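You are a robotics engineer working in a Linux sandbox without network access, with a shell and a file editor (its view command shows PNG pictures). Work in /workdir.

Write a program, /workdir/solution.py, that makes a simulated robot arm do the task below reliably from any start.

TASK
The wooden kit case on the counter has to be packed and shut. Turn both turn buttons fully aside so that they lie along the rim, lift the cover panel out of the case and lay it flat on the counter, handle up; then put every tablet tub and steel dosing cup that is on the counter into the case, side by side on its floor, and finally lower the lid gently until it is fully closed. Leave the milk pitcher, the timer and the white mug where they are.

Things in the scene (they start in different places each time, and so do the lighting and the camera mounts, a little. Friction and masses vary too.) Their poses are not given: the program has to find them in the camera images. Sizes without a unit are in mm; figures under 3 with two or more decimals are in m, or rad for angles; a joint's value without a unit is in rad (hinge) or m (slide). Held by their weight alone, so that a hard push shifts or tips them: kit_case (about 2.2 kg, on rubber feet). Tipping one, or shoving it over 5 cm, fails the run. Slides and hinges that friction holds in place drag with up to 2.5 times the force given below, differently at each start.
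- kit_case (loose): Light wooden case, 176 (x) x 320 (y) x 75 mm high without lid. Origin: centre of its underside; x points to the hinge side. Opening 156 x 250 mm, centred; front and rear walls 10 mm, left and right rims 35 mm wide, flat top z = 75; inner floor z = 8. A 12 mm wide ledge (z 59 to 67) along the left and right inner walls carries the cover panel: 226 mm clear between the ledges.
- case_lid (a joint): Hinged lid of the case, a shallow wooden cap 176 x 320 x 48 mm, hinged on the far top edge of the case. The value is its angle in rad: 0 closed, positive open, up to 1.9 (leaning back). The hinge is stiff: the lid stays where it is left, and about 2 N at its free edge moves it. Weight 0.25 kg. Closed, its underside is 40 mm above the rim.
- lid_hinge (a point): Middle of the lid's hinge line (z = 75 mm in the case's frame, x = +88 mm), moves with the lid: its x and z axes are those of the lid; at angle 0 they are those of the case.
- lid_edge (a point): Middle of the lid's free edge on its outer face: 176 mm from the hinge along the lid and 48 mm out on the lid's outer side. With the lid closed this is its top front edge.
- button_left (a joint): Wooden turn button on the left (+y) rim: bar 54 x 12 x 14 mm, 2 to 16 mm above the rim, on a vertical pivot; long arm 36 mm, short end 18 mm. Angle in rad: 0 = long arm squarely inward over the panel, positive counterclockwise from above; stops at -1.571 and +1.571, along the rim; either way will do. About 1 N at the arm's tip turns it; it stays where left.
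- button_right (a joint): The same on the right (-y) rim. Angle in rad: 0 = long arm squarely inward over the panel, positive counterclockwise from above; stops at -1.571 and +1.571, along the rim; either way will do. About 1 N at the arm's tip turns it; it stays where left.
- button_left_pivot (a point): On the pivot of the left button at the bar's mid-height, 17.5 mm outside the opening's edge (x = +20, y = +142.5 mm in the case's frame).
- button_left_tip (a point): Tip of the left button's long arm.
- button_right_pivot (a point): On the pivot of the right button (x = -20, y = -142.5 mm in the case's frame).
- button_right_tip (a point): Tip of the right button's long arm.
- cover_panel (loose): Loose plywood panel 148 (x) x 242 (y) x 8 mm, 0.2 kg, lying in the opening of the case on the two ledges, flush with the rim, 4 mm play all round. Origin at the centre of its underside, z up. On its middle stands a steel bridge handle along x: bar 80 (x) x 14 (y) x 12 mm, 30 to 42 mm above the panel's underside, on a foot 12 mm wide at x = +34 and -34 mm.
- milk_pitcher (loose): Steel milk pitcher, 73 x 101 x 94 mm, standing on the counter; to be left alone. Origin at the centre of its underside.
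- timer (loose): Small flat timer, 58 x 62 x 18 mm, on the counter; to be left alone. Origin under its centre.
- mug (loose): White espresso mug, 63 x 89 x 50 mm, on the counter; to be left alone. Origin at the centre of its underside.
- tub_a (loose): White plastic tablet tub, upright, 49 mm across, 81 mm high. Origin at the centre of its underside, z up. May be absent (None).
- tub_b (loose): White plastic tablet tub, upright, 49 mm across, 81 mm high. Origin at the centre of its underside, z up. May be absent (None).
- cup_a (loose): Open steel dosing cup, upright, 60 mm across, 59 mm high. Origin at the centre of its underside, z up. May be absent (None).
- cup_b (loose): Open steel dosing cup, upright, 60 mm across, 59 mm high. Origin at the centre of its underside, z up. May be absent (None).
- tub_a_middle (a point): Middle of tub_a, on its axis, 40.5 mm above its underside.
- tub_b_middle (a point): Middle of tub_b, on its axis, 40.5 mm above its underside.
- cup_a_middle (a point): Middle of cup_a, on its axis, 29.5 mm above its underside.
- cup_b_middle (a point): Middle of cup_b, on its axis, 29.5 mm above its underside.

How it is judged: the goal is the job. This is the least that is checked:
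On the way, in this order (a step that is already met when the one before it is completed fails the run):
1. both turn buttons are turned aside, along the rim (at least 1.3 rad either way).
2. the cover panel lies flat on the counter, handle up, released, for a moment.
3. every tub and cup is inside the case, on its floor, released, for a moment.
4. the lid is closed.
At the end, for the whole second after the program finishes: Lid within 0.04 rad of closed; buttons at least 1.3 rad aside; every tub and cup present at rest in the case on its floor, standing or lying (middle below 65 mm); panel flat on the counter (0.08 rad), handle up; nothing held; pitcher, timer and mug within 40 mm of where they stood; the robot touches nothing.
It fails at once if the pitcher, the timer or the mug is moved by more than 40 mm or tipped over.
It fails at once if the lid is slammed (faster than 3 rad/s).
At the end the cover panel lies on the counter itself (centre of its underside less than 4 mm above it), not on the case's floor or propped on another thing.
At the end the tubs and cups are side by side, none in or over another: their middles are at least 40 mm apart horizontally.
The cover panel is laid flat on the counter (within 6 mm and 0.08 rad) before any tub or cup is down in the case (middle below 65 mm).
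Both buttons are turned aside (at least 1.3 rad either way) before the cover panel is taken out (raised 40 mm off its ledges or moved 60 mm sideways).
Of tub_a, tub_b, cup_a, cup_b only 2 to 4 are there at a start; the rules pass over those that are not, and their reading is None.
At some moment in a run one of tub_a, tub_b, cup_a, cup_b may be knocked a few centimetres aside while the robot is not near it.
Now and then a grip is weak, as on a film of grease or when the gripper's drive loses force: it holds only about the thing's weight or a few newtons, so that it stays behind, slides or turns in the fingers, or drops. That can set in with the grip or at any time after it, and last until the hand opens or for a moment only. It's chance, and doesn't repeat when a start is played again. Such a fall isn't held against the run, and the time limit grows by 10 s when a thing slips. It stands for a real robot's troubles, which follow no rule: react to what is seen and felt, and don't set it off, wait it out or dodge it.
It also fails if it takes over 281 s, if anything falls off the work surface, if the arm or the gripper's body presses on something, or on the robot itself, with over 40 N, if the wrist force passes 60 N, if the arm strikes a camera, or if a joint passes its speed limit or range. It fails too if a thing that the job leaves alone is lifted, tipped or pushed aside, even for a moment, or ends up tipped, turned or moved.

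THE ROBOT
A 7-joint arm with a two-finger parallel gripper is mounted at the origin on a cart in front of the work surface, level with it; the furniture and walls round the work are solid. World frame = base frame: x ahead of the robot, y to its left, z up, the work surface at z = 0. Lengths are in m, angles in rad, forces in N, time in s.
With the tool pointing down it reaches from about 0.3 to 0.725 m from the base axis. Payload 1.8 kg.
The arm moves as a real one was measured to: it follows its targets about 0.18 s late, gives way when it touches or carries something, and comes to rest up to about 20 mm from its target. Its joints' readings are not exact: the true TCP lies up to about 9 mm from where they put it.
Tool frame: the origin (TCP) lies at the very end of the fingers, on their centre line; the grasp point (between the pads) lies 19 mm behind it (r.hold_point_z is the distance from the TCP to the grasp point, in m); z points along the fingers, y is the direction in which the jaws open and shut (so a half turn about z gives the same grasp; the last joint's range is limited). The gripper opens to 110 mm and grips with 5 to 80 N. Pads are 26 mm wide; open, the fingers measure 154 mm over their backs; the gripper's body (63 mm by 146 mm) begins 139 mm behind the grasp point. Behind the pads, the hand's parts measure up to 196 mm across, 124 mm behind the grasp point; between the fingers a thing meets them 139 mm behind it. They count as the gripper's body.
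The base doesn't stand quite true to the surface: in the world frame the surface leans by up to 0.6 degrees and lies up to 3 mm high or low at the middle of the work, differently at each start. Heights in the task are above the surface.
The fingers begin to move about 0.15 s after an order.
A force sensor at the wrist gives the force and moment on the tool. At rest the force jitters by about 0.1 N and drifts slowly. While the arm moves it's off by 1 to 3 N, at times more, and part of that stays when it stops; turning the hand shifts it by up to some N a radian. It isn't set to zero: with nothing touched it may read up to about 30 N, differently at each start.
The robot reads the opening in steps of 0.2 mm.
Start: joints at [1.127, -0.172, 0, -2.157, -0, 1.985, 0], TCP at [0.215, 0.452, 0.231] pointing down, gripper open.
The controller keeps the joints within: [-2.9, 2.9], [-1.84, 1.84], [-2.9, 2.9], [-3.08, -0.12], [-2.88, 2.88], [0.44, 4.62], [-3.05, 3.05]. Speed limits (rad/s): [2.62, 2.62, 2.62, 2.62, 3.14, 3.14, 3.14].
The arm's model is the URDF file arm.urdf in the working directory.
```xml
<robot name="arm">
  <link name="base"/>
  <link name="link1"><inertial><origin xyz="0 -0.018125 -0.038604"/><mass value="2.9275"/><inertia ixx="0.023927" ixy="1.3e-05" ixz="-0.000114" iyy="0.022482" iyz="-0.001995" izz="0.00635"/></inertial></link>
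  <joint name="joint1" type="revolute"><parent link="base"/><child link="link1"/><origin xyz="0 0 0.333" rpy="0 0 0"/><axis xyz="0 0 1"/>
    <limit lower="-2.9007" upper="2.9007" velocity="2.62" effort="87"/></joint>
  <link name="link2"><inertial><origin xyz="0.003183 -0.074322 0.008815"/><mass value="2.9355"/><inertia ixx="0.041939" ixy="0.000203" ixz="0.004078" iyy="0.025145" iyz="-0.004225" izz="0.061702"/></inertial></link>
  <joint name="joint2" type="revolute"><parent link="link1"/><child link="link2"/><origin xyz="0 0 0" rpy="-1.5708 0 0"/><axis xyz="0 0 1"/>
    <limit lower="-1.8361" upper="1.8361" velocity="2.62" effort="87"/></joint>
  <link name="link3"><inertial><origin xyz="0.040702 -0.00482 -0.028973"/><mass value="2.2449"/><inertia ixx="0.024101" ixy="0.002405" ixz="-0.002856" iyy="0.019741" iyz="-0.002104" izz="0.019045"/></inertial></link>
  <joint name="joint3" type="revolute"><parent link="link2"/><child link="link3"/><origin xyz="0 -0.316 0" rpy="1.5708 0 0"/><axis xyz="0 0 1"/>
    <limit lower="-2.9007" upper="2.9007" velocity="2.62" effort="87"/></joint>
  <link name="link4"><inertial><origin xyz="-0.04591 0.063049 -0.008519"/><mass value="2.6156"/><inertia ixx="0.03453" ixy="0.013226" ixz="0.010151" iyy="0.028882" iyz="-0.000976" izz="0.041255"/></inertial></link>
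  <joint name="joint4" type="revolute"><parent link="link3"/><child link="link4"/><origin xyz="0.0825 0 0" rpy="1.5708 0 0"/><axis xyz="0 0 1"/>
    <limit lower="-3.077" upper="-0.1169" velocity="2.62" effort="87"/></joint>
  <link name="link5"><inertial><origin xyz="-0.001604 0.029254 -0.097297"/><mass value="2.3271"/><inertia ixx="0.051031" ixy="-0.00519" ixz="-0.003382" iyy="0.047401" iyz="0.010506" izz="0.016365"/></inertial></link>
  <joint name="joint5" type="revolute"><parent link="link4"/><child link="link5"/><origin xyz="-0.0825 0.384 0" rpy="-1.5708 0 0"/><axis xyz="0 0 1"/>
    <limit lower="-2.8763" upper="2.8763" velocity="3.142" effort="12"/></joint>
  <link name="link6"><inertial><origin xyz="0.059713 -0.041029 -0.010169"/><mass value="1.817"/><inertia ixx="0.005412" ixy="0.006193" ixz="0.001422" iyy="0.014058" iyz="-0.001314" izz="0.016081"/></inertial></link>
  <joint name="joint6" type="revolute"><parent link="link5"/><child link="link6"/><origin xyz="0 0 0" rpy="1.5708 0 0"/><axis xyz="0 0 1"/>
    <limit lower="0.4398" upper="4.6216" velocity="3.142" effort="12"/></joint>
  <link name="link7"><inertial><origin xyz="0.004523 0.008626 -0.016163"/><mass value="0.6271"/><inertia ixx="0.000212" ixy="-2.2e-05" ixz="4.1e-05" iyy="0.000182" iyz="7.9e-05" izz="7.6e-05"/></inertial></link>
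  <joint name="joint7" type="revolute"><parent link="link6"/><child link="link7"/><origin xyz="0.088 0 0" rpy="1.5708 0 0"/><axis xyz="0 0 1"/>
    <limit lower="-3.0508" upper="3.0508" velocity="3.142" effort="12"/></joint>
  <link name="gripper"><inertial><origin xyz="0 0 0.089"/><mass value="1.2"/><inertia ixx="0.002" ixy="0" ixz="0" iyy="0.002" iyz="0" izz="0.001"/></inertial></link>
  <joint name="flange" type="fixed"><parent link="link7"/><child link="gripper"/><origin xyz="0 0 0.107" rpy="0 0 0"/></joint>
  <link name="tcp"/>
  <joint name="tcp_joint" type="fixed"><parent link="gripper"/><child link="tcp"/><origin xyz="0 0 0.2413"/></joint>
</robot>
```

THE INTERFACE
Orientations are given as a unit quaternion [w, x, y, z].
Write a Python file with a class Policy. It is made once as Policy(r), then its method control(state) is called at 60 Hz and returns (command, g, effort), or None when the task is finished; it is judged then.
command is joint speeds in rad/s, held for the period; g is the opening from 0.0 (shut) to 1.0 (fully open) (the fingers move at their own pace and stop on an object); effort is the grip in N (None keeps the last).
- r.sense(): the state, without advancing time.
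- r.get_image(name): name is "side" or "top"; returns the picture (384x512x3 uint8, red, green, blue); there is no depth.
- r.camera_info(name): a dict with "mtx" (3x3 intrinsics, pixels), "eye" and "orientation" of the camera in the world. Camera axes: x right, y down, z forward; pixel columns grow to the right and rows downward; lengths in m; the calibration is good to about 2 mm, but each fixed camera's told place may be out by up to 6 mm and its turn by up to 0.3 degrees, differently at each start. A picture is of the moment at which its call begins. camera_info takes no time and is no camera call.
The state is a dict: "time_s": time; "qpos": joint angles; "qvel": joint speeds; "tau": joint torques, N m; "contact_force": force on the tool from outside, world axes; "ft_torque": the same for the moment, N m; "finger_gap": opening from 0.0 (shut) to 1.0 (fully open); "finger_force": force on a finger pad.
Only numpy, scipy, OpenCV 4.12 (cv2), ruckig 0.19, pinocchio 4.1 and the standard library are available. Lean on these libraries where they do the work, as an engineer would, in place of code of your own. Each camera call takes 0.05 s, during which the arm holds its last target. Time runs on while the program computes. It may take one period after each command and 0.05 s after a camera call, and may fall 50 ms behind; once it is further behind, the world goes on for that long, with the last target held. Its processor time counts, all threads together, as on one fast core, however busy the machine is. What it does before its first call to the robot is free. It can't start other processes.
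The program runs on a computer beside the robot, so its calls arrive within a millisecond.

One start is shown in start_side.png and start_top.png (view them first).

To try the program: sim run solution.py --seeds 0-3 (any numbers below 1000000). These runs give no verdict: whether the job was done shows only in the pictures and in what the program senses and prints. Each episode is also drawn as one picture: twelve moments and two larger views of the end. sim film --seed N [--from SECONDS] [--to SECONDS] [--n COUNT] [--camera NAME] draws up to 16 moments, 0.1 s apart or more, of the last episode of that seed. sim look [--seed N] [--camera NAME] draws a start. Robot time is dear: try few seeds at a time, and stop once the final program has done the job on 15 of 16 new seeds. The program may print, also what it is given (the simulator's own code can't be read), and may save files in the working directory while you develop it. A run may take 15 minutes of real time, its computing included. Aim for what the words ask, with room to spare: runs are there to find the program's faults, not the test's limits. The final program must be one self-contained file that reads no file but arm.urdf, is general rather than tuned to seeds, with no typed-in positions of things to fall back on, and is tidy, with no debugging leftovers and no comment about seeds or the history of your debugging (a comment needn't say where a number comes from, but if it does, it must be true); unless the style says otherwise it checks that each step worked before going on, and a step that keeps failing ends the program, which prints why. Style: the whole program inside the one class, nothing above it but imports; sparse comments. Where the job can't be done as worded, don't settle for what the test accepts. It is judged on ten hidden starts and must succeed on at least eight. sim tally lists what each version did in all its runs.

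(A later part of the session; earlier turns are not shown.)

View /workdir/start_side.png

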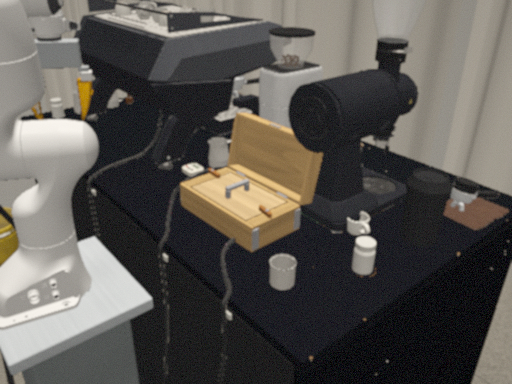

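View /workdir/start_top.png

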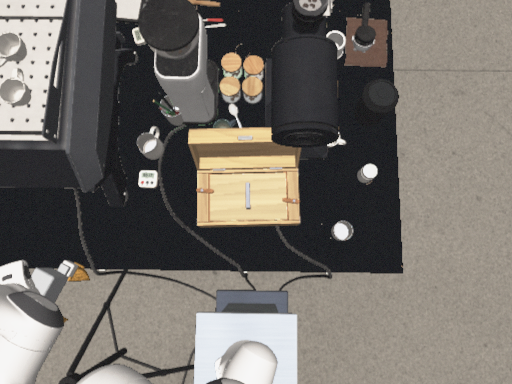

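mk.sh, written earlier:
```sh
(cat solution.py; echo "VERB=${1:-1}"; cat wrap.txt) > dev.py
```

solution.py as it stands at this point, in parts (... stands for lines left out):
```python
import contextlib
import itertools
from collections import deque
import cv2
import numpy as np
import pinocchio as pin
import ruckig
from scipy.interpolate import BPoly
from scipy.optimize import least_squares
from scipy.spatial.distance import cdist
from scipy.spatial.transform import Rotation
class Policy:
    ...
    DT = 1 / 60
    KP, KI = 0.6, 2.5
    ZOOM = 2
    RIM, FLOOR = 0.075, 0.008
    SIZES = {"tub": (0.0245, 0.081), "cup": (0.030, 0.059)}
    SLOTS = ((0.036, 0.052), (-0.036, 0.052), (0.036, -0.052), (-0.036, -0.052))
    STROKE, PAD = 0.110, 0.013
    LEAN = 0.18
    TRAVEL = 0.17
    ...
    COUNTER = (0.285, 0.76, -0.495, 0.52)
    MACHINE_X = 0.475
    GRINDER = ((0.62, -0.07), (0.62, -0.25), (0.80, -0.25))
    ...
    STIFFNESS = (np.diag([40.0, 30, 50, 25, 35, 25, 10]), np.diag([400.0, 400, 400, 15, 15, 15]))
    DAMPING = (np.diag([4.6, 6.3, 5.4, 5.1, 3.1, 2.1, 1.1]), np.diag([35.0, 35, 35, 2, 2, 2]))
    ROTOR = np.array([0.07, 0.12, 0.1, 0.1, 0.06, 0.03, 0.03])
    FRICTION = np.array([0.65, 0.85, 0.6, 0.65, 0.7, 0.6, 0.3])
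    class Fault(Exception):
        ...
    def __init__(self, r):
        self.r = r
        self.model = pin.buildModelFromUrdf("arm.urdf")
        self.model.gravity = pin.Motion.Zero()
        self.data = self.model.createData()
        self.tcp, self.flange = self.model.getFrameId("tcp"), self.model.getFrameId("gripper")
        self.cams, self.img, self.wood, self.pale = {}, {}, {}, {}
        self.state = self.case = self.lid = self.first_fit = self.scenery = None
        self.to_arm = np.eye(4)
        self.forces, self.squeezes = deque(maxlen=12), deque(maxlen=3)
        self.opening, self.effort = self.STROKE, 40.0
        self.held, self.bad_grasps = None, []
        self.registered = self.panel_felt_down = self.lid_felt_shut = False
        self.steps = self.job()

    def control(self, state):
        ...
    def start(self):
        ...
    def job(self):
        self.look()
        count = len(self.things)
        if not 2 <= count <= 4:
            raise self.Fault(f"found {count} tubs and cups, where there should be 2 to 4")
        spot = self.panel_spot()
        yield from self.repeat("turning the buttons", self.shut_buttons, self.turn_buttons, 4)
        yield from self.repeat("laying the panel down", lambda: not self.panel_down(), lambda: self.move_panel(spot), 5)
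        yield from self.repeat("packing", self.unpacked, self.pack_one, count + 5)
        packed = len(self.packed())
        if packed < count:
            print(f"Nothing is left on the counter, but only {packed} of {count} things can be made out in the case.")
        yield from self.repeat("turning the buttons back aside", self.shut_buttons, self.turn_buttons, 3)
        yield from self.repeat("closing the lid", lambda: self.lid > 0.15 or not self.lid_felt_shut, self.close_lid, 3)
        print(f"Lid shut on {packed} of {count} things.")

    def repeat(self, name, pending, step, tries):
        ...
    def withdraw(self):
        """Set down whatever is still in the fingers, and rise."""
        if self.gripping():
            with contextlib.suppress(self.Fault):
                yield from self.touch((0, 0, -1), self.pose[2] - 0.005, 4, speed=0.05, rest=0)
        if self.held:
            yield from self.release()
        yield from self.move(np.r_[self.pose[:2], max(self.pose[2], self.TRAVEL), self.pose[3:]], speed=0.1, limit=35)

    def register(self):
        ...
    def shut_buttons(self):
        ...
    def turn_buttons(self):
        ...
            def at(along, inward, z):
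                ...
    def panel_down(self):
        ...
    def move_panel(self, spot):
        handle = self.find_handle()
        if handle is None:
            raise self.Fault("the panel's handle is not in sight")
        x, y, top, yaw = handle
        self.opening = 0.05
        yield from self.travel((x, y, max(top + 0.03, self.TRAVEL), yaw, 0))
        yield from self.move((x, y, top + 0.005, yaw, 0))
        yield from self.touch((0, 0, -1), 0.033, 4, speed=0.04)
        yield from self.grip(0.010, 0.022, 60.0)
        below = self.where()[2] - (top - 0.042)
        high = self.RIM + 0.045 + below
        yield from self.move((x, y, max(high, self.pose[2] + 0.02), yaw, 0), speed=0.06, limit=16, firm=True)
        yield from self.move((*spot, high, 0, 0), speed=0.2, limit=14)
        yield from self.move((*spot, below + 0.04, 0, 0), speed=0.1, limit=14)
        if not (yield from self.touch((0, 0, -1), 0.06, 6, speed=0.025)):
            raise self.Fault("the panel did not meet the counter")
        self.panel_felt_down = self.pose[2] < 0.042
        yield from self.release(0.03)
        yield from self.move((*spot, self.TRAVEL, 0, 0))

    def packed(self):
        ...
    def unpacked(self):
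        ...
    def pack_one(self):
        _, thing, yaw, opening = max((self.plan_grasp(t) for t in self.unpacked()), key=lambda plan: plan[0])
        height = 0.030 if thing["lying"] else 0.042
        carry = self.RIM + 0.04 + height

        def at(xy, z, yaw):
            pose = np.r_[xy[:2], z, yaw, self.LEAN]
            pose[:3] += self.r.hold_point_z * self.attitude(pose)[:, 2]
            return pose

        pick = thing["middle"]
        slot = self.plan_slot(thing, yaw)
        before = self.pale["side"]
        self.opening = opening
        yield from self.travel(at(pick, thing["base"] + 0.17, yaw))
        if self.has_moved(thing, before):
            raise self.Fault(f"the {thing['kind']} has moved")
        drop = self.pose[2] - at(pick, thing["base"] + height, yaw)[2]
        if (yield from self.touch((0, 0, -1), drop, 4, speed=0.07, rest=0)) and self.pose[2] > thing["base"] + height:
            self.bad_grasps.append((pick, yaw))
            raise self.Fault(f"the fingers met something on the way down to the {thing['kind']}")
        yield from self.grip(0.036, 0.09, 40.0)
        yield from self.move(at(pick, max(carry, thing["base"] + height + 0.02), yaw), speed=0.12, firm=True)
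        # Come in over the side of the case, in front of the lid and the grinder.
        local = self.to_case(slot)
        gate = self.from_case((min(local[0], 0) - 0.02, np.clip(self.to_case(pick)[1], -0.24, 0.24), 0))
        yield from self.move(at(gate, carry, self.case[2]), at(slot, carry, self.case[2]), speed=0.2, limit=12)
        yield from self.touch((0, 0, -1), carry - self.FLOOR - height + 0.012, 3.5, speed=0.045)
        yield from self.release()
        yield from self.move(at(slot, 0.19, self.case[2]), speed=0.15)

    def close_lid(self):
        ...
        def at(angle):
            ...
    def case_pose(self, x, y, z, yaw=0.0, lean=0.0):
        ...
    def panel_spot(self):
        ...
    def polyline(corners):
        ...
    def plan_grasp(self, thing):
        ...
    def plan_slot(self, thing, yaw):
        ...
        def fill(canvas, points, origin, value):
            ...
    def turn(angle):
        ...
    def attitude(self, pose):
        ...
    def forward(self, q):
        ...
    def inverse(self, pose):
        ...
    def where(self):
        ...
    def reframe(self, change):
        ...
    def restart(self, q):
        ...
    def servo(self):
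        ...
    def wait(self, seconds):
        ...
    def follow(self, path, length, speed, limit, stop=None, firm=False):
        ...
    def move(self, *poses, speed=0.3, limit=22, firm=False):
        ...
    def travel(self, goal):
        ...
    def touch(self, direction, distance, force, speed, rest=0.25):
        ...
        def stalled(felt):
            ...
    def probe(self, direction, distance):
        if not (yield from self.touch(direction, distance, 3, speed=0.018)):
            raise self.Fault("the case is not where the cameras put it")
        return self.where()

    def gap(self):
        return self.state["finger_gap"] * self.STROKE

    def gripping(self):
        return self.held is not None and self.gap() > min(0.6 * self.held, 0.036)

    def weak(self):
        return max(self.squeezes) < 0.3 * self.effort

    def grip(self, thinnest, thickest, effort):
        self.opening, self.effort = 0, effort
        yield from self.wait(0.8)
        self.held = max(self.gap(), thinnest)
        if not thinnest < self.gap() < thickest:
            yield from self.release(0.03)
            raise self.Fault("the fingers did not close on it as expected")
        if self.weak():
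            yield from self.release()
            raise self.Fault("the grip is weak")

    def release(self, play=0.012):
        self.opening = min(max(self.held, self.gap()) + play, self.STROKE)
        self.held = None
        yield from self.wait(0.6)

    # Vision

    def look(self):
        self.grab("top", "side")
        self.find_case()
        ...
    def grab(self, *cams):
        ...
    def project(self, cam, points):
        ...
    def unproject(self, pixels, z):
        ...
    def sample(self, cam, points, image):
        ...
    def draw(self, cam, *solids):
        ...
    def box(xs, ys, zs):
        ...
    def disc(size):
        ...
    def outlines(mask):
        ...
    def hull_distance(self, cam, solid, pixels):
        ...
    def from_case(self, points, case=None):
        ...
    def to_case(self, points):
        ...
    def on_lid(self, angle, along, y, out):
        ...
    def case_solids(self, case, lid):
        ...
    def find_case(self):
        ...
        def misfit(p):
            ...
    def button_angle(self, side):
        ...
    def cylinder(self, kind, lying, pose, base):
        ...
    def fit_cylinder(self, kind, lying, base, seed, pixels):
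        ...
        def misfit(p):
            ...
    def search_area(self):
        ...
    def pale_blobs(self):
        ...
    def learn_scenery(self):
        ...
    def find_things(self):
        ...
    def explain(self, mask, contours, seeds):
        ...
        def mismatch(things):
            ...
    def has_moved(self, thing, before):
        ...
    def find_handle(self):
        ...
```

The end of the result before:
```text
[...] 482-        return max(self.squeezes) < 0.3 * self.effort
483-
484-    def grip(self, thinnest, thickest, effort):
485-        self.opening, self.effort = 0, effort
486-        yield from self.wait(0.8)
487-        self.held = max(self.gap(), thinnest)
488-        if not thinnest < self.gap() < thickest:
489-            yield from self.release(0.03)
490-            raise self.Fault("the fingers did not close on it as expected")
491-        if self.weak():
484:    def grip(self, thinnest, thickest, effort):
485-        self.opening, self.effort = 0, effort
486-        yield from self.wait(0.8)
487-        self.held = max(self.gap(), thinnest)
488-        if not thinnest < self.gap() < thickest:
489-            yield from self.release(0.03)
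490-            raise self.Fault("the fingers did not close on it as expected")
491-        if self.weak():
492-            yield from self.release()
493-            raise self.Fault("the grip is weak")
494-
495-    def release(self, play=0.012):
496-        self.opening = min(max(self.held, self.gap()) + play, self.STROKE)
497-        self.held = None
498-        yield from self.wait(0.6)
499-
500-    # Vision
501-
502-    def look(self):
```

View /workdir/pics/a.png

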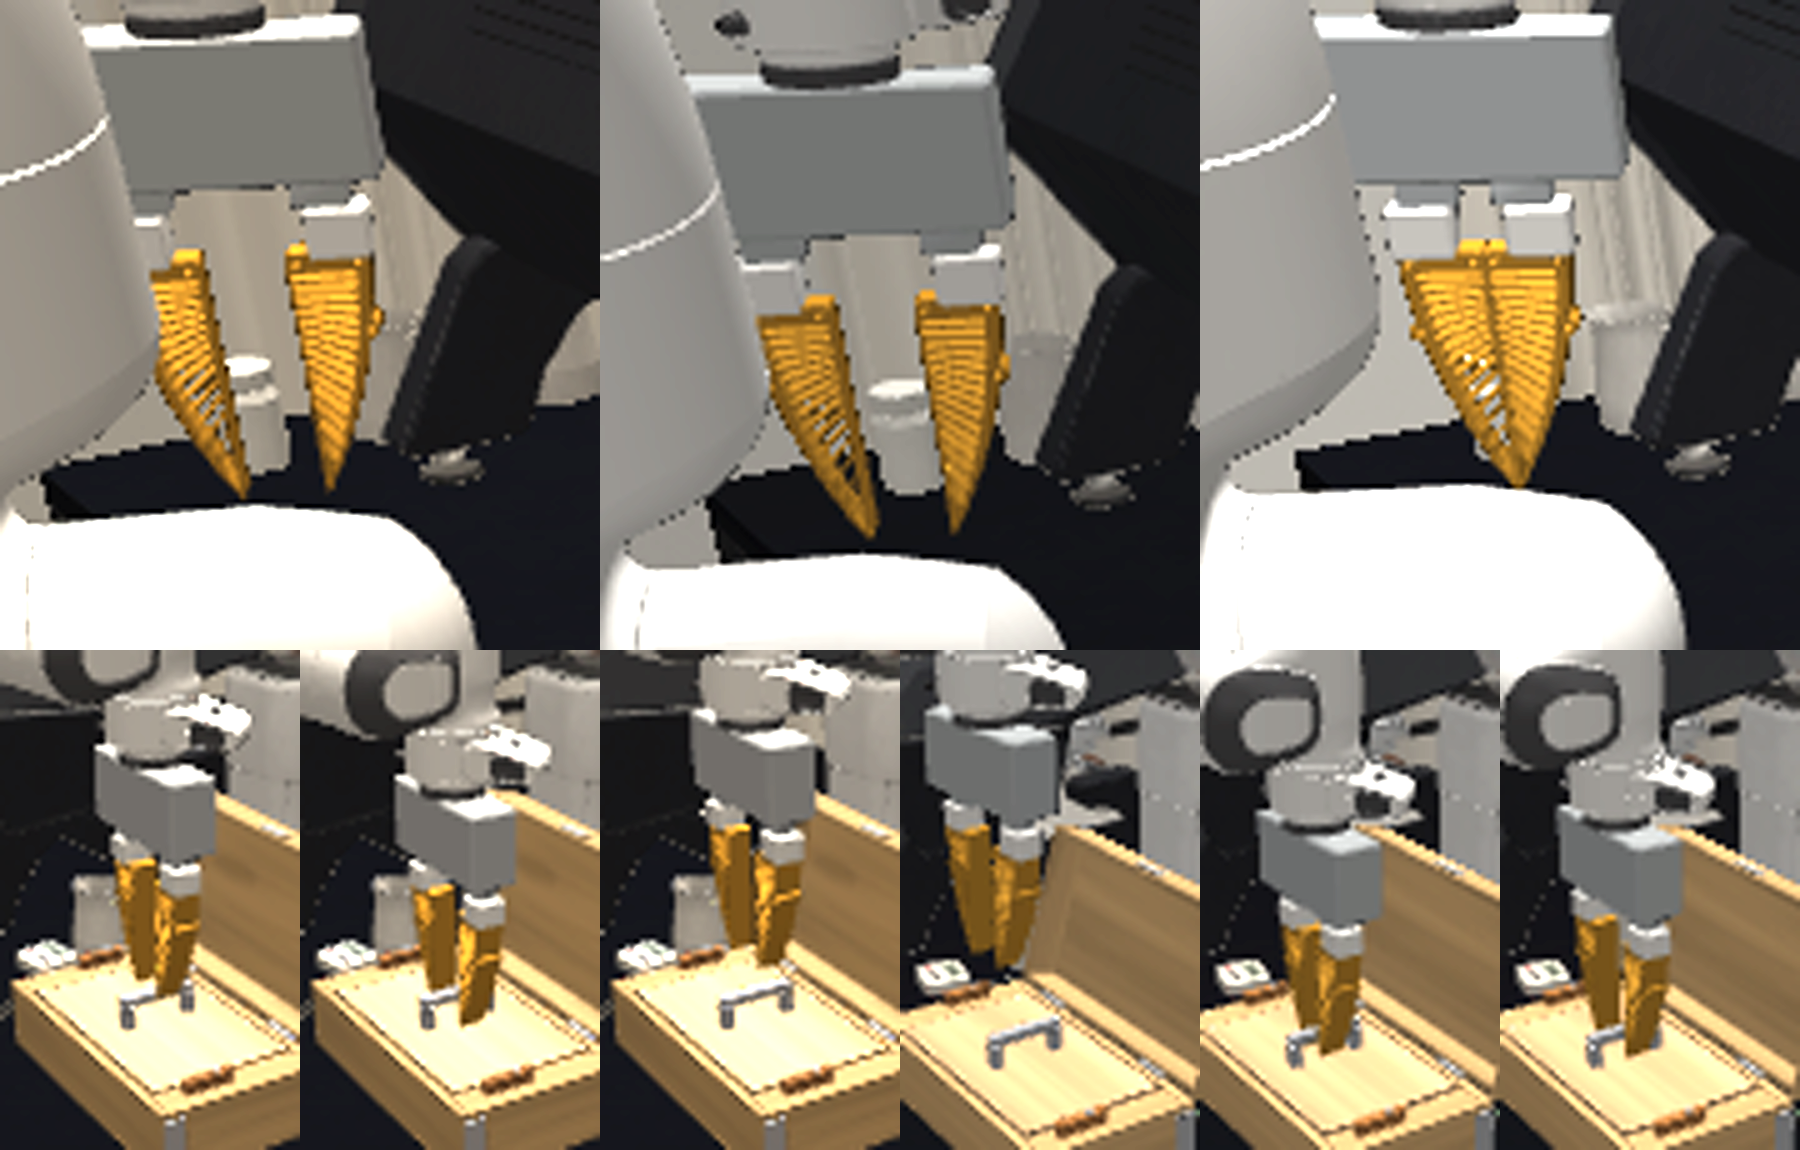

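```bash
cd /workdir; cat solution.py > d2.py; cat >> d2.py <<'E'
Dev=Policy
class Policy(Dev):
    def release(s,*a):
        print('release',s.gap(),s.state['finger_force'],s.to_case(s.where()),s.pose,s.hist[-50::3]); s.steps=iter([]); yield
    hist=[]
    def control(s,st):
        s.hist.append((round(st['finger_gap']*110,1),round(st['finger_force'])))
        return super().control(st)
    def grip(s,*a):
        yield from super().grip(*a)
        print('ok',s.gap(),s.to_case(s.where()),s.hist[-50::3]); s.steps=iter([]); yield
E
sim run d2.py --seeds 100,102
```

```text
seed 100: ran (52.79 s, 0.84 s of it while the program computed)
  peaks (forces smoothed over 0.04 s; joint_speed as a share of its limit): {'wrist_N': 9.2, 'joint_speed': 0.39}
  printed:
    ok 0.01116923076923077 [ 0.00138482 -0.00117781  0.08199886] [(49.9, 0), (49.9, 0), (49.9, 0), (49.9, 0), (45.2, 0), (30.2, 0), (12.6, 9), (11.2, 60), (11.2, 60), (11.2, 60), (11.2, 60), (11.2, 60), (11.2, 60), (11.2, 60), (11.2, 60), (11.2, 60), (11.2, 60)]
seed 102: ran (52.88 s, 0.57 s of it while the program computed)
  peaks (forces smoothed over 0.04 s; joint_speed as a share of its limit): {'wrist_N': 9.1, 'joint_speed': 0.39}
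  printed:
    ok 0.01116923076923077 [0.00059933 0.00090741 0.08398249] [(49.9, 0), (49.9, 0), (49.9, 0), (49.9, 0), (45.2, 0), (30.2, 0), (12.6, 10), (11.2, 60), (11.2, 60), (11.2, 60), (11.2, 60), (11.2, 60), (11.2, 60), (11.2, 60), (11.2, 60), (11.2, 60), (11.2, 60)]
seed 100 drawn, picture: /workdir/pics/film_53_100.png
seed 102 drawn, picture: /workdir/pics/film_53_102.png
2 run
```

```bash
cd /workdir; python3 - <<'E'
s=open('solution.py').read()
def rep(a,b):
    global s
    assert s.count(a)==1,a
    s=s.replace(a,b)
def between(a,b,new):
    global s
    i=s.index(a);j=s.index(b,i);s=s[:i]+new+s[j:]
between("    def gripping(self)","    def release(",'''    def gripping(self):
        return self.held is not None and self.gap() > max(0.2 * self.held, 0.002)

    def weak(self):
        return max(self.squeezes) < 0.3 * self.effort

    def grip(self, thinnest, thickest, effort):
        self.opening, self.effort = 0, effort
        yield from self.wait(0.8)
        gap = self.gap()
        self.held = max(gap, thinnest)
        if not thinnest < gap < thickest:
            yield from self.release(0.03)
            raise self.Fault(f"the fingers closed to {1000 * gap:.1f} mm, which is no proper grip")

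    def lift(self, pose, speed):
        """A grip that feels weak is given up and taken afresh, but not twice running."""
        wary, self.wary = self.wary, not self.wary
        yield from self.move(pose, speed=speed, limit=16, firm=wary)
        self.wary = True

''')
rep("self.grip(0.010, 0.022, 60.0)","self.grip(0.002, 0.022, 50.0)")
rep("self.grip(0.036, 0.09, 40.0)","self.grip(0.02, 0.09, 40.0)")
rep("yield from self.move((x, y, max(high, self.pose[2] + 0.02), yaw, 0), speed=0.06, limit=16, firm=True)","yield from self.lift((x, y, max(high, self.pose[2] + 0.02), yaw, 0), speed=0.06)")
rep('''yield from self.move(at(pick, max(carry, thing["base"] + height + 0.02), yaw), speed=0.12, firm=True)''','''yield from self.lift(at(pick, max(carry, thing["base"] + height + 0.02), yaw), speed=0.12)''')
rep("self.held, self.bad_grasps = None, []","self.held, self.wary, self.bad_grasps = None, True, []")
rep('''        yield from self.move(np.r_[self.pose[:2], max(self.pose[2], self.TRAVEL), self.pose[3:]], speed=0.1, limit=35)
''','''        height = np.clip(self.pose[2] + 0.12, self.TRAVEL, 0.30)
        yield from self.move(np.r_[self.pose[:2], height, self.pose[3:]], speed=0.12, limit=35)
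        self.opening = self.STROKE
''')
rep("Set down whatever is still in the fingers, and rise.","Set down whatever is still in the fingers, rise clear and open the hand.")
rep("lambda: self.move_panel(spot), 5)","lambda: self.move_panel(spot), 6)")
rep("def release(self, play=0.012)","def release(self, play=0.014)")
open('solution.py','w').write(s)
E
sim run solution.py --seeds 200-207
```

```text
seed 200: ran (161.69 s, 2.29 s of it while the program computed)
  peaks (forces smoothed over 0.04 s; joint_speed as a share of its limit): {'wrist_N': 11.39, 'joint_speed': 0.39}
  printed:
    Lid shut on 4 of 4 things.
seed 201: ran (143.06 s, 1.72 s of it while the program computed)
  peaks (forces smoothed over 0.04 s; joint_speed as a share of its limit): {'wrist_N': 13.63, 'joint_speed': 0.38}
  printed:
    Lid shut on 3 of 3 things.
seed 202: ran (121.17 s, 0.93 s of it while the program computed)
  peaks (forces smoothed over 0.04 s; joint_speed as a share of its limit): {'wrist_N': 16.08, 'joint_speed': 0.38}
  printed:
    Lid shut on 2 of 2 things.
seed 203: ran (143.07 s, 1.61 s of it while the program computed)
  peaks (forces smoothed over 0.04 s; joint_speed as a share of its limit): {'wrist_N': 12.92, 'joint_speed': 0.38}
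  printed:
    Lid shut on 3 of 3 things.
seed 204: ran (155.41 s, 2.12 s of it while the program computed)
  peaks (forces smoothed over 0.04 s; joint_speed as a share of its limit): {'wrist_N': 15.58, 'joint_speed': 0.43}
  printed:
    52 s, laying the panel down: the thing slipped out
    Lid shut on 3 of 3 things.
seed 205: ran (156.47 s, 1.92 s of it while the program computed)
  peaks (forces smoothed over 0.04 s; joint_speed as a share of its limit): {'wrist_N': 16.29, 'joint_speed': 0.39}
  printed:
    70 s, packing: the grip is weak
    Lid shut on 3 of 3 things.
seed 206: ran (123.42 s, 1.13 s of it while the program computed)
  peaks (forces smoothed over 0.04 s; joint_speed as a share of its limit): {'wrist_N': 13.56, 'joint_speed': 0.38}
  printed:
    Lid shut on 2 of 2 things.
seed 207: ran (161.21 s, 2.36 s of it while the program computed)
  peaks (forces smoothed over 0.04 s; joint_speed as a share of its limit): {'wrist_N': 14.34, 'joint_speed': 0.38}
  printed:
    Lid shut on 4 of 4 things.
seed 200 drawn, picture: /workdir/pics/film_61_200.png
seed 201 drawn, picture: /workdir/pics/film_61_201.png
seed 202 drawn, picture: /workdir/pics/film_61_202.png
seed 203 drawn, picture: /workdir/pics/film_61_203.png
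seed 204 drawn, picture: /workdir/pics/film_61_204.png
seed 205 drawn, picture: /workdir/pics/film_61_205.png
seed 206 drawn, picture: /workdir/pics/film_61_206.png
seed 207 drawn, picture: /workdir/pics/film_61_207.png
8 run
```

```bash
cd /workdir; sim film --seed 204 --from 50.4 --to 53 --n 12; sim run solution.py --seeds 208-215; sim tally solution.py | tail -1; ls pics | grep -E 'part|film_(6|7)'
```

```text
picture: /workdir/pics/part_1_204.png
seed 208: ran (161.66 s, 2.54 s of it while the program computed)
  peaks (forces smoothed over 0.04 s; joint_speed as a share of its limit): {'wrist_N': 11.89, 'joint_speed': 0.38}
  printed:
    Lid shut on 4 of 4 things.
seed 209: ran (161.42 s, 2.16 s of it while the program computed)
  peaks (forces smoothed over 0.04 s; joint_speed as a share of its limit): {'wrist_N': 16.37, 'joint_speed': 0.39}
  printed:
    Lid shut on 4 of 4 things.
seed 210: ran (160.93 s, 2.27 s of it while the program computed)
  peaks (forces smoothed over 0.04 s; joint_speed as a share of its limit): {'wrist_N': 12.18, 'joint_speed': 0.39}
  printed:
    Lid shut on 4 of 4 things.
seed 211: ran (121.72 s, 1.09 s of it while the program computed)
  peaks (forces smoothed over 0.04 s; joint_speed as a share of its limit): {'wrist_N': 11.77, 'joint_speed': 0.38}
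  printed:
    Lid shut on 2 of 2 things.
seed 212: ran (201.4 s, 2.53 s of it while the program computed)
  peaks (forces smoothed over 0.04 s; joint_speed as a share of its limit): {'wrist_N': 13.63, 'joint_speed': 0.37}
  printed:
    Stopped: closing the lid keeps failing: the pictures do not show it done
seed 213: ran (122.34 s, 1.34 s of it while the program computed)
  peaks (forces smoothed over 0.04 s; joint_speed as a share of its limit): {'wrist_N': 12.89, 'joint_speed': 0.38}
  printed:
    Lid shut on 2 of 2 things.
seed 214: ran (121.43 s, 1.02 s of it while the program computed)
  peaks (forces smoothed over 0.04 s; joint_speed as a share of its limit): {'wrist_N': 12.69, 'joint_speed': 0.39}
  printed:
    Lid shut on 2 of 2 things.
seed 215: ran (50.52 s, 0.42 s of it while the program computed)
  peaks (forces smoothed over 0.04 s; joint_speed as a share of its limit): {'wrist_N': 46.13, 'joint_speed': 0.38}
  printed:
    49 s, laying the panel down: the hand met something unexpected
    Stopped: the hand met something unexpected
seed 208 drawn, picture: /workdir/pics/film_69_208.png
seed 209 drawn, picture: /workdir/pics/film_69_209.png
seed 210 drawn, picture: /workdir/pics/film_69_210.png
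seed 211 drawn, picture: /workdir/pics/film_69_211.png
seed 212 drawn, picture: /workdir/pics/film_69_212.png
seed 213 drawn, picture: /workdir/pics/film_69_213.png
seed 214 drawn, picture: /workdir/pics/film_69_214.png
seed 215 drawn, picture: /workdir/pics/film_69_215.png
8 run
version 14, solution.py as it stands: 16 runs, on seeds 200-215; peak wrist force 46 N, highest fall 0 mm, largest shift of a thing to be left alone 0 mm
film_61_200.png
film_61_201.png
film_61_202.png
film_61_203.png
film_61_204.png
film_61_205.png
film_61_206.png
film_61_207.png
film_69_208.png
film_69_209.png
film_69_210.png
film_69_211.png
film_69_212.png
film_69_213.png
film_69_214.png
film_69_215.png
part_0_100.png
part_1_204.png
```

```bash
cd /workdir; sim film --seed 215 --from 45 --to 50.5 --n 12; sim film --seed 212 --from 150 --to 165 --n 12
```

View /workdir/pics/film_69_215.png

View /workdir/pics/film_69_212.png

View /workdir/pics/part_1_204.png

```text
picture: /workdir/pics/part_2_215.png
picture: /workdir/pics/part_3_212.png
```

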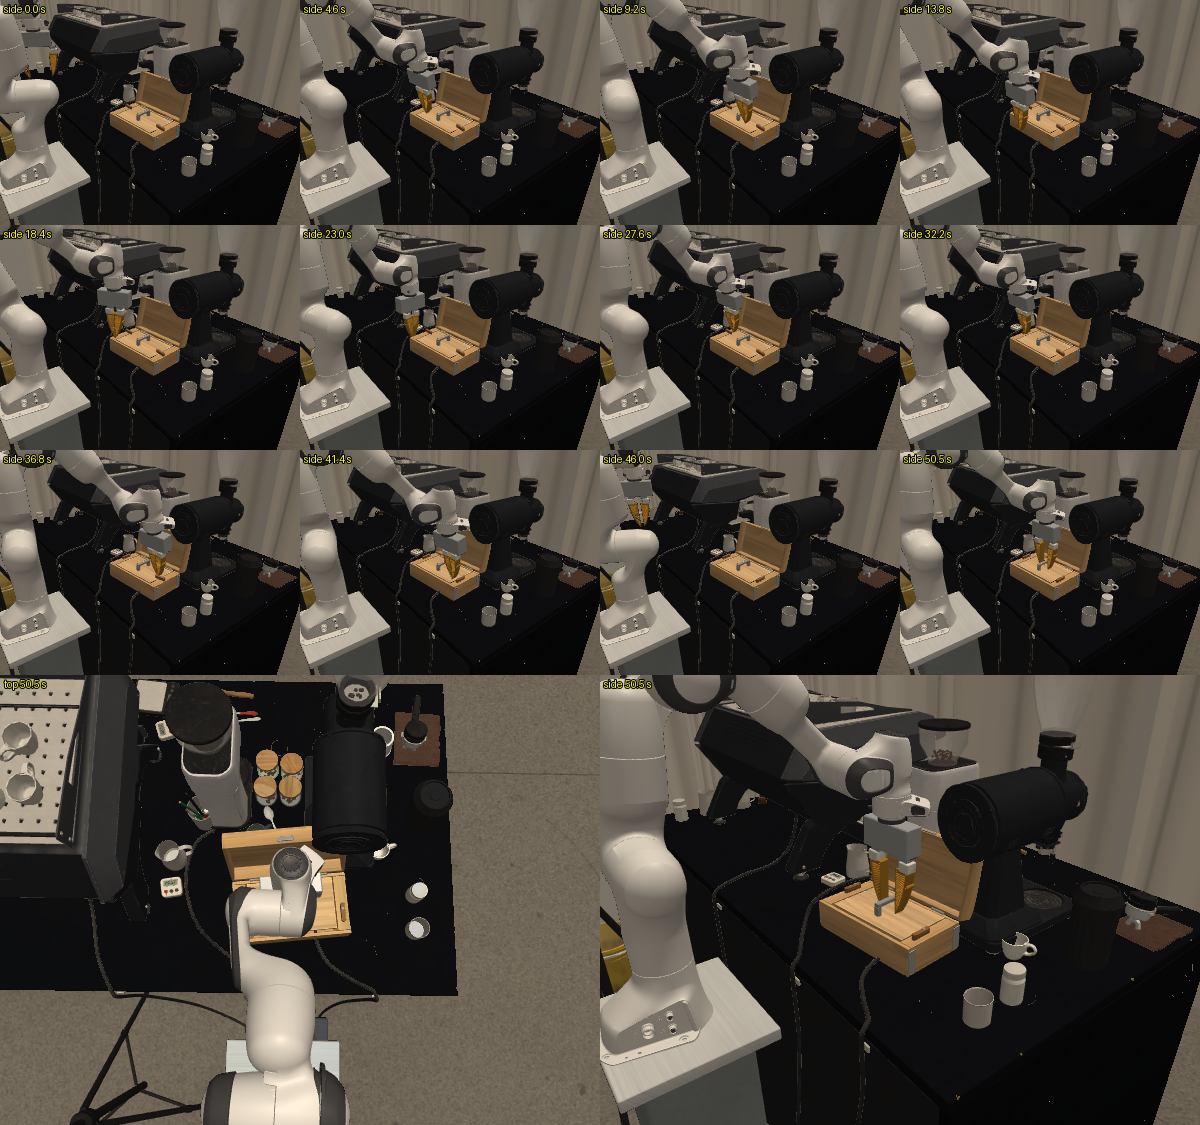

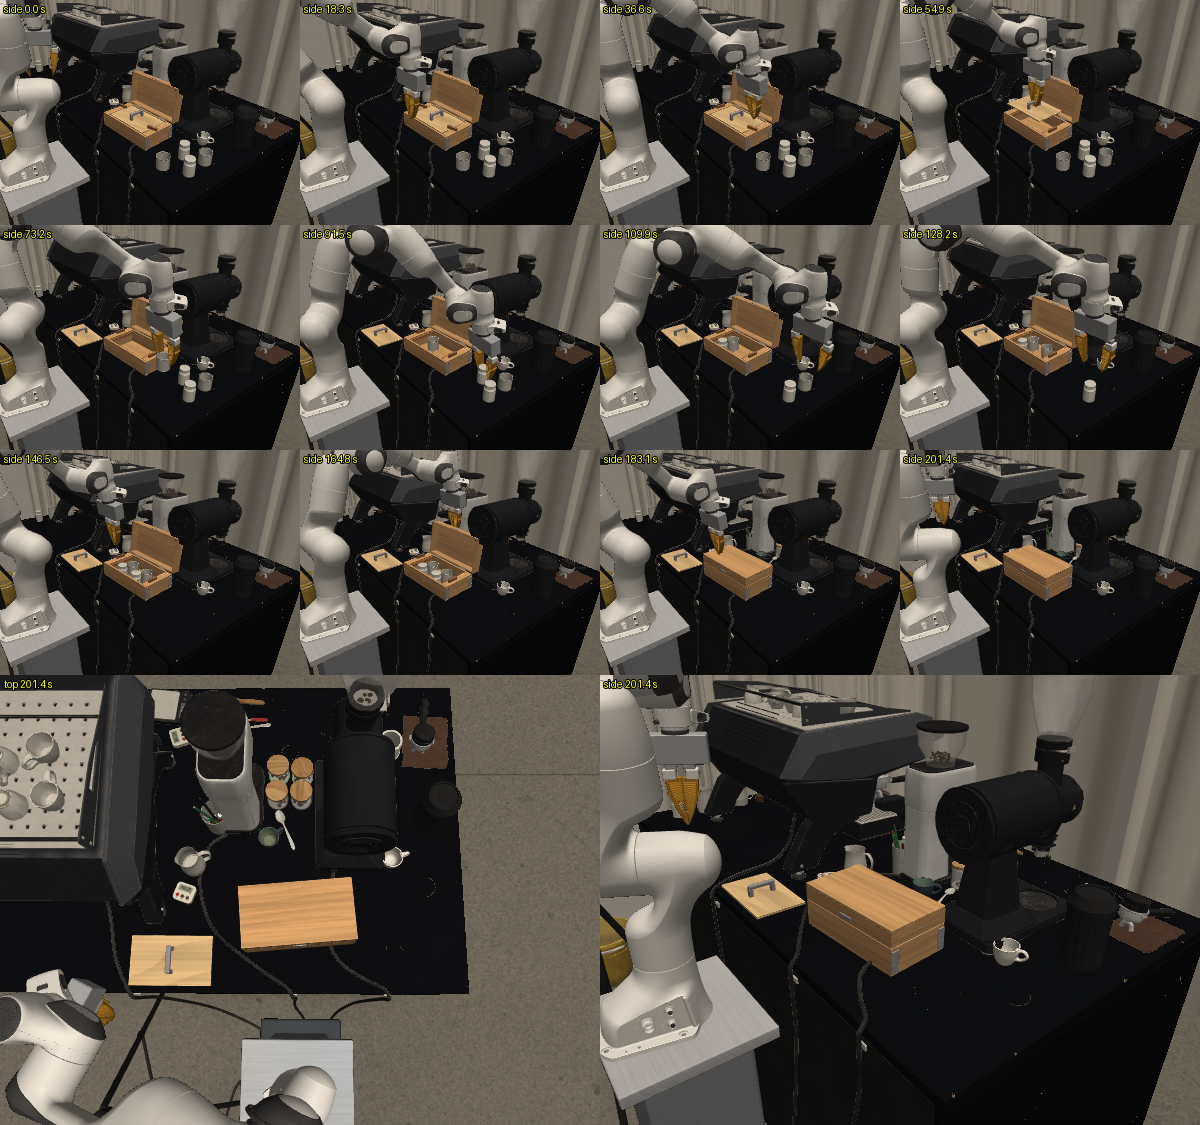

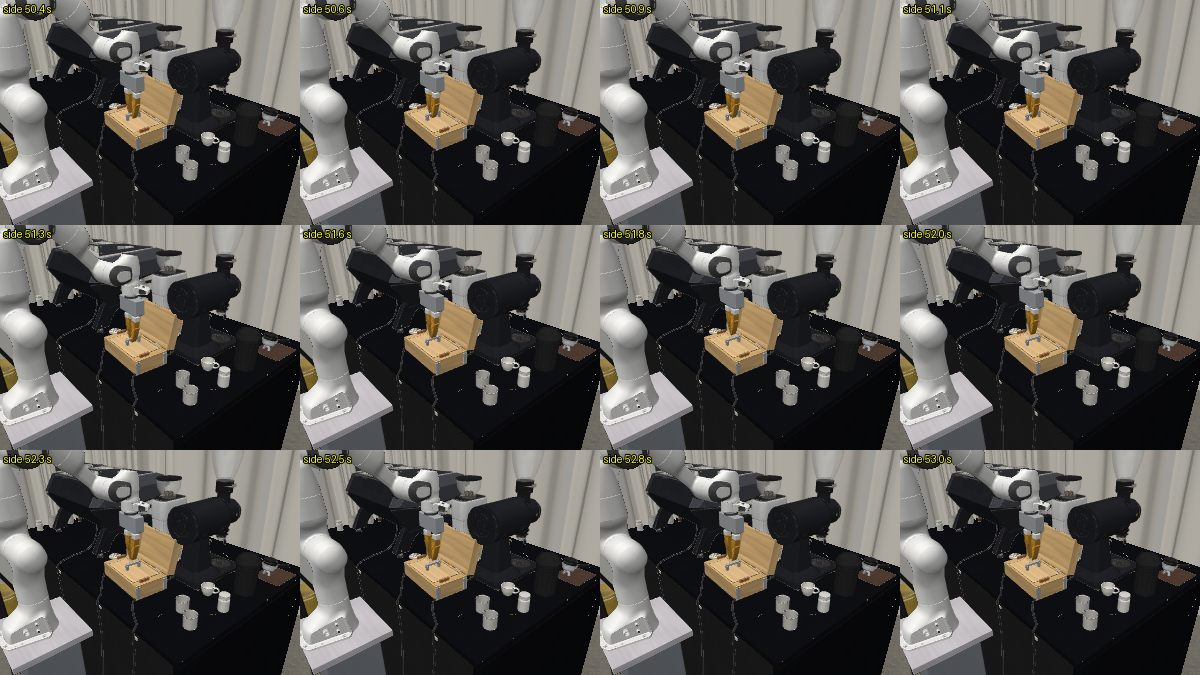

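View /workdir/pics/part_2_215.png

View /workdir/pics/part_3_212.png

```bash
cd /workdir; sh mk.sh 1; sim run dev.py --seeds 212,215 | grep -v WARN | cut -c1-150
```

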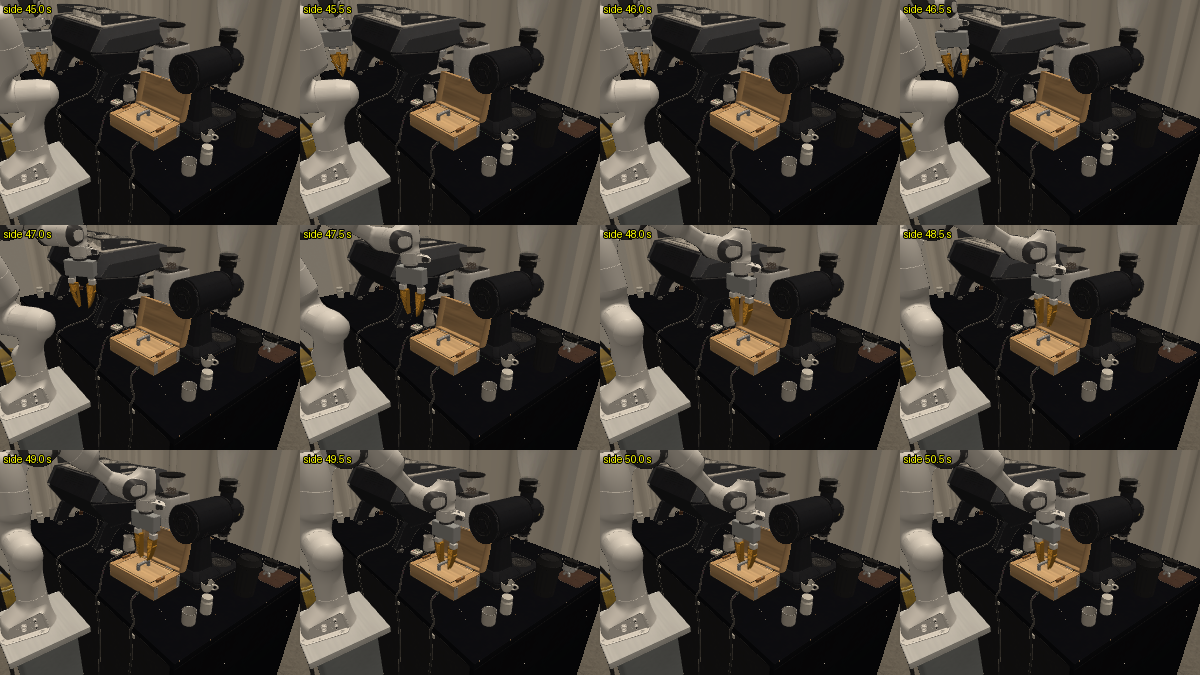

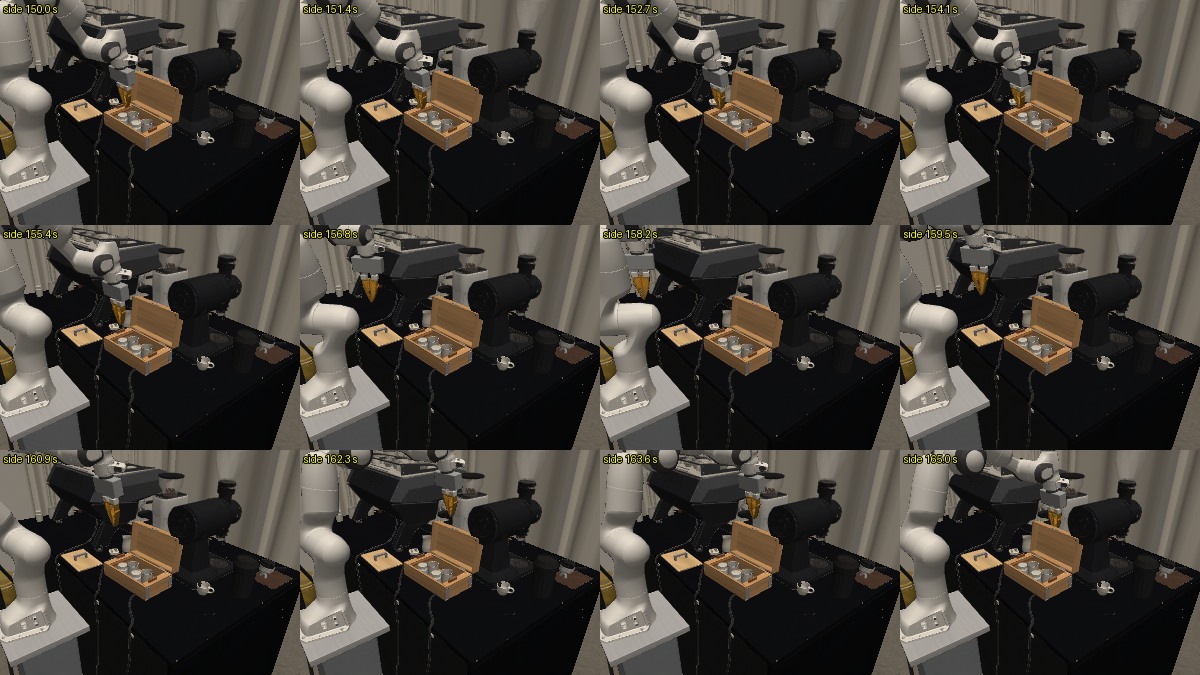

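```text
seed 212: ran (188.09 s, 3.29 s of it while the program computed)
  peaks (forces smoothed over 0.04 s; joint_speed as a share of its limit): {'wrist_N': 14.17, 'joint_speed': 0.37}
  printed:
    id 14800
    0.0 look 0 [ 0.49  -0.003  0.088] lid 1.794 btn 0.53 -0.12 h [ 0.499 -0.002  0.106  0.086] | cup b0.0 [ 0.418 -0.3  ] 0.82; cup b0.0 [ 0.581 -0.38
    6.6   touch True [-29.4  70.1  81.8] gap 0.5
    11.1   touch True [-29.6 -70.4  82.3] gap 0.5
    12.0 frame [0.    0.    0.005] twist 0.0000 slope -0.0038
    17.3   touch True [-85.5  -0.   59.8] gap 0.5
    23.7   touch True [-50.  174.5  60. ] gap 0.5
    24.7 frame [0.015 0.003 0.005] twist 0.0000 slope -0.0038
    33.0   touch True [ -3.5 129.3  80.3] gap 0.5
    41.8   touch True [ -43.  -132.3   80.7] gap 0.5
    46.5 look 1 [ 0.49  -0.002  0.086] lid 1.792 btn 1.58 -1.60 h [ 0.499 -0.001  0.106  0.09 ] | cup b0.0 [ 0.418 -0.3  ] 0.90; cup b0.0 [ 0.581 -0.3
    52.4   touch False [ 9.8 -0.5 78. ] gap 49.9
    60.7   touch True [-81.2 384.6   9.8] gap 11.3
    64.5 look 2 [ 0.49 -0.    0.09] lid 1.791 btn 1.57 -0.70 h [0.377 0.374 0.034 0.006] | cup b0.0 [ 0.418 -0.3  ] 0.88; cup b0.0 [ 0.581 -0.388] 0.9
    64.5   slot [0.036 0.051] cup yaw 0.00
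    71.2   touch False [ -94.7 -292.3   22.7] gap 95.9
    80.0   touch True [39.9 50.6 32.1] gap 55.2
    84.6 look 3 [ 0.491 -0.001  0.088] lid 1.783 btn 1.57 -1.60 h [0.377 0.374 0.034 0.006] | cup b0.0 [ 0.581 -0.388] 0.95; tub b0.008 [0.032 0.054] 
    84.6   slot [-0.036  0.051] tub yaw -0.10
    91.4   touch False [  17.  -310.2   22.7] gap 84.9
    100.1   touch True [-32.1  50.3  29.7] gap 45.5
    104.8 look 4 [ 0.491 -0.     0.087] lid 1.782 btn 1.57 -0.70 h [0.377 0.374 0.034 0.006] | cup b0.0 [ 0.581 -0.388] 0.95; tub b0.008 [0.032 0.053]
    104.8   slot [ 0.036 -0.053] cup yaw 0.10
    111.7   touch False [  59.5 -394.8   22.7] gap 95.9
    119.4   touch True [ 39.7 -54.7  29.9] gap 54.0
    124.4 look 5 [ 0.491 -0.     0.087] lid 1.783 btn 1.57 -1.60 h [0.377 0.374 0.034 0.006] | cup b0.008 [ 0.037 -0.053] 0.65; tub b0.008 [0.032 0.05
    124.4   slot [-0.036 -0.053] tub yaw 0.10
    131.3   touch False [ -50.8 -393.2   22.7] gap 84.9
    139.0   touch True [-32.3 -53.7  30.4] gap 44.8
    143.9 look 6 [ 0.49  -0.001  0.089] lid 1.786 btn 1.57 -1.59 h [0.377 0.374 0.034 0.027] | cup b0.008 [0.038 0.053] 0.62; cup-LYING b0.008 [ 0.035
    158.5   touch True [-39.1  79.9 124.9] gap 0.5
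    162.0 look 7 [ 0.489 -0.002  0.093] lid 0.354 btn 1.21 -0.21 h [0.377 0.374 0.034 0.006] | 
    170.7   touch True [-37.2  80.3 125.1] gap 0.5
    174.2 look 8 [ 0.489 -0.002  0.091] lid 0.341 btn 1.71 -0.20 h [0.377 0.374 0.034 0.007] | 
    182.9   touch True [-37.2  80.3 125.2] gap 0.5
    186.4 look 9 [ 0.489 -0.002  0.093] lid 0.350 btn 1.21 -0.20 h [0.377 0.374 0.034 0.012] | 
    Stopped: closing the lid keeps failing: the pictures do not show it done
seed 215: ran (50.97 s, 0.8 s of it while the program computed)
  peaks (forces smoothed over 0.04 s; joint_speed as a share of its limit): {'wrist_N': 46.13, 'joint_speed': 0.38}
  printed:
    id 41763
    0.0 look 0 [ 0.52  -0.015  0.104] lid 1.835 btn -0.11 -0.11 h [ 0.532 -0.015  0.026  0.102] | cup b0.0 [ 0.469 -0.38 ] 0.98; tub b0.0 [ 0.572 -0.3
    6.5   touch True [-29.3  69.5  80.5] gap 0.5
    10.9   touch True [-29.4 -70.2  80.9] gap 0.5
    11.9 frame [0.    0.    0.003] twist 0.0000 slope -0.0032
    16.9   touch True [-95.    0.   59.6] gap 0.5
    23.6   touch True [-50. 169.  60.] gap 0.5
    24.6 frame [ 0.006 -0.003  0.003] twist 0.0000 slope -0.0032
    32.0   touch True [ -3.  130.   80.3] gap 0.5
    40.9   touch True [ -41.9 -132.1   80.7] gap 0.5
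    45.6 look 1 [ 0.52  -0.015  0.104] lid 1.834 btn -1.59 1.56 h [ 0.532 -0.015  0.026  0.102] | cup b0.0 [ 0.469 -0.38 ] 1.00; tub b0.0 [ 0.572 -0.3
    50 s, laying the panel down: the hand met something unexpected
    Stopped: the hand met something unexpected
seed 212 drawn, picture: /workdir/pics/film_71_212.png
seed 215 drawn, picture: /workdir/pics/film_71_215.png
2 run
```

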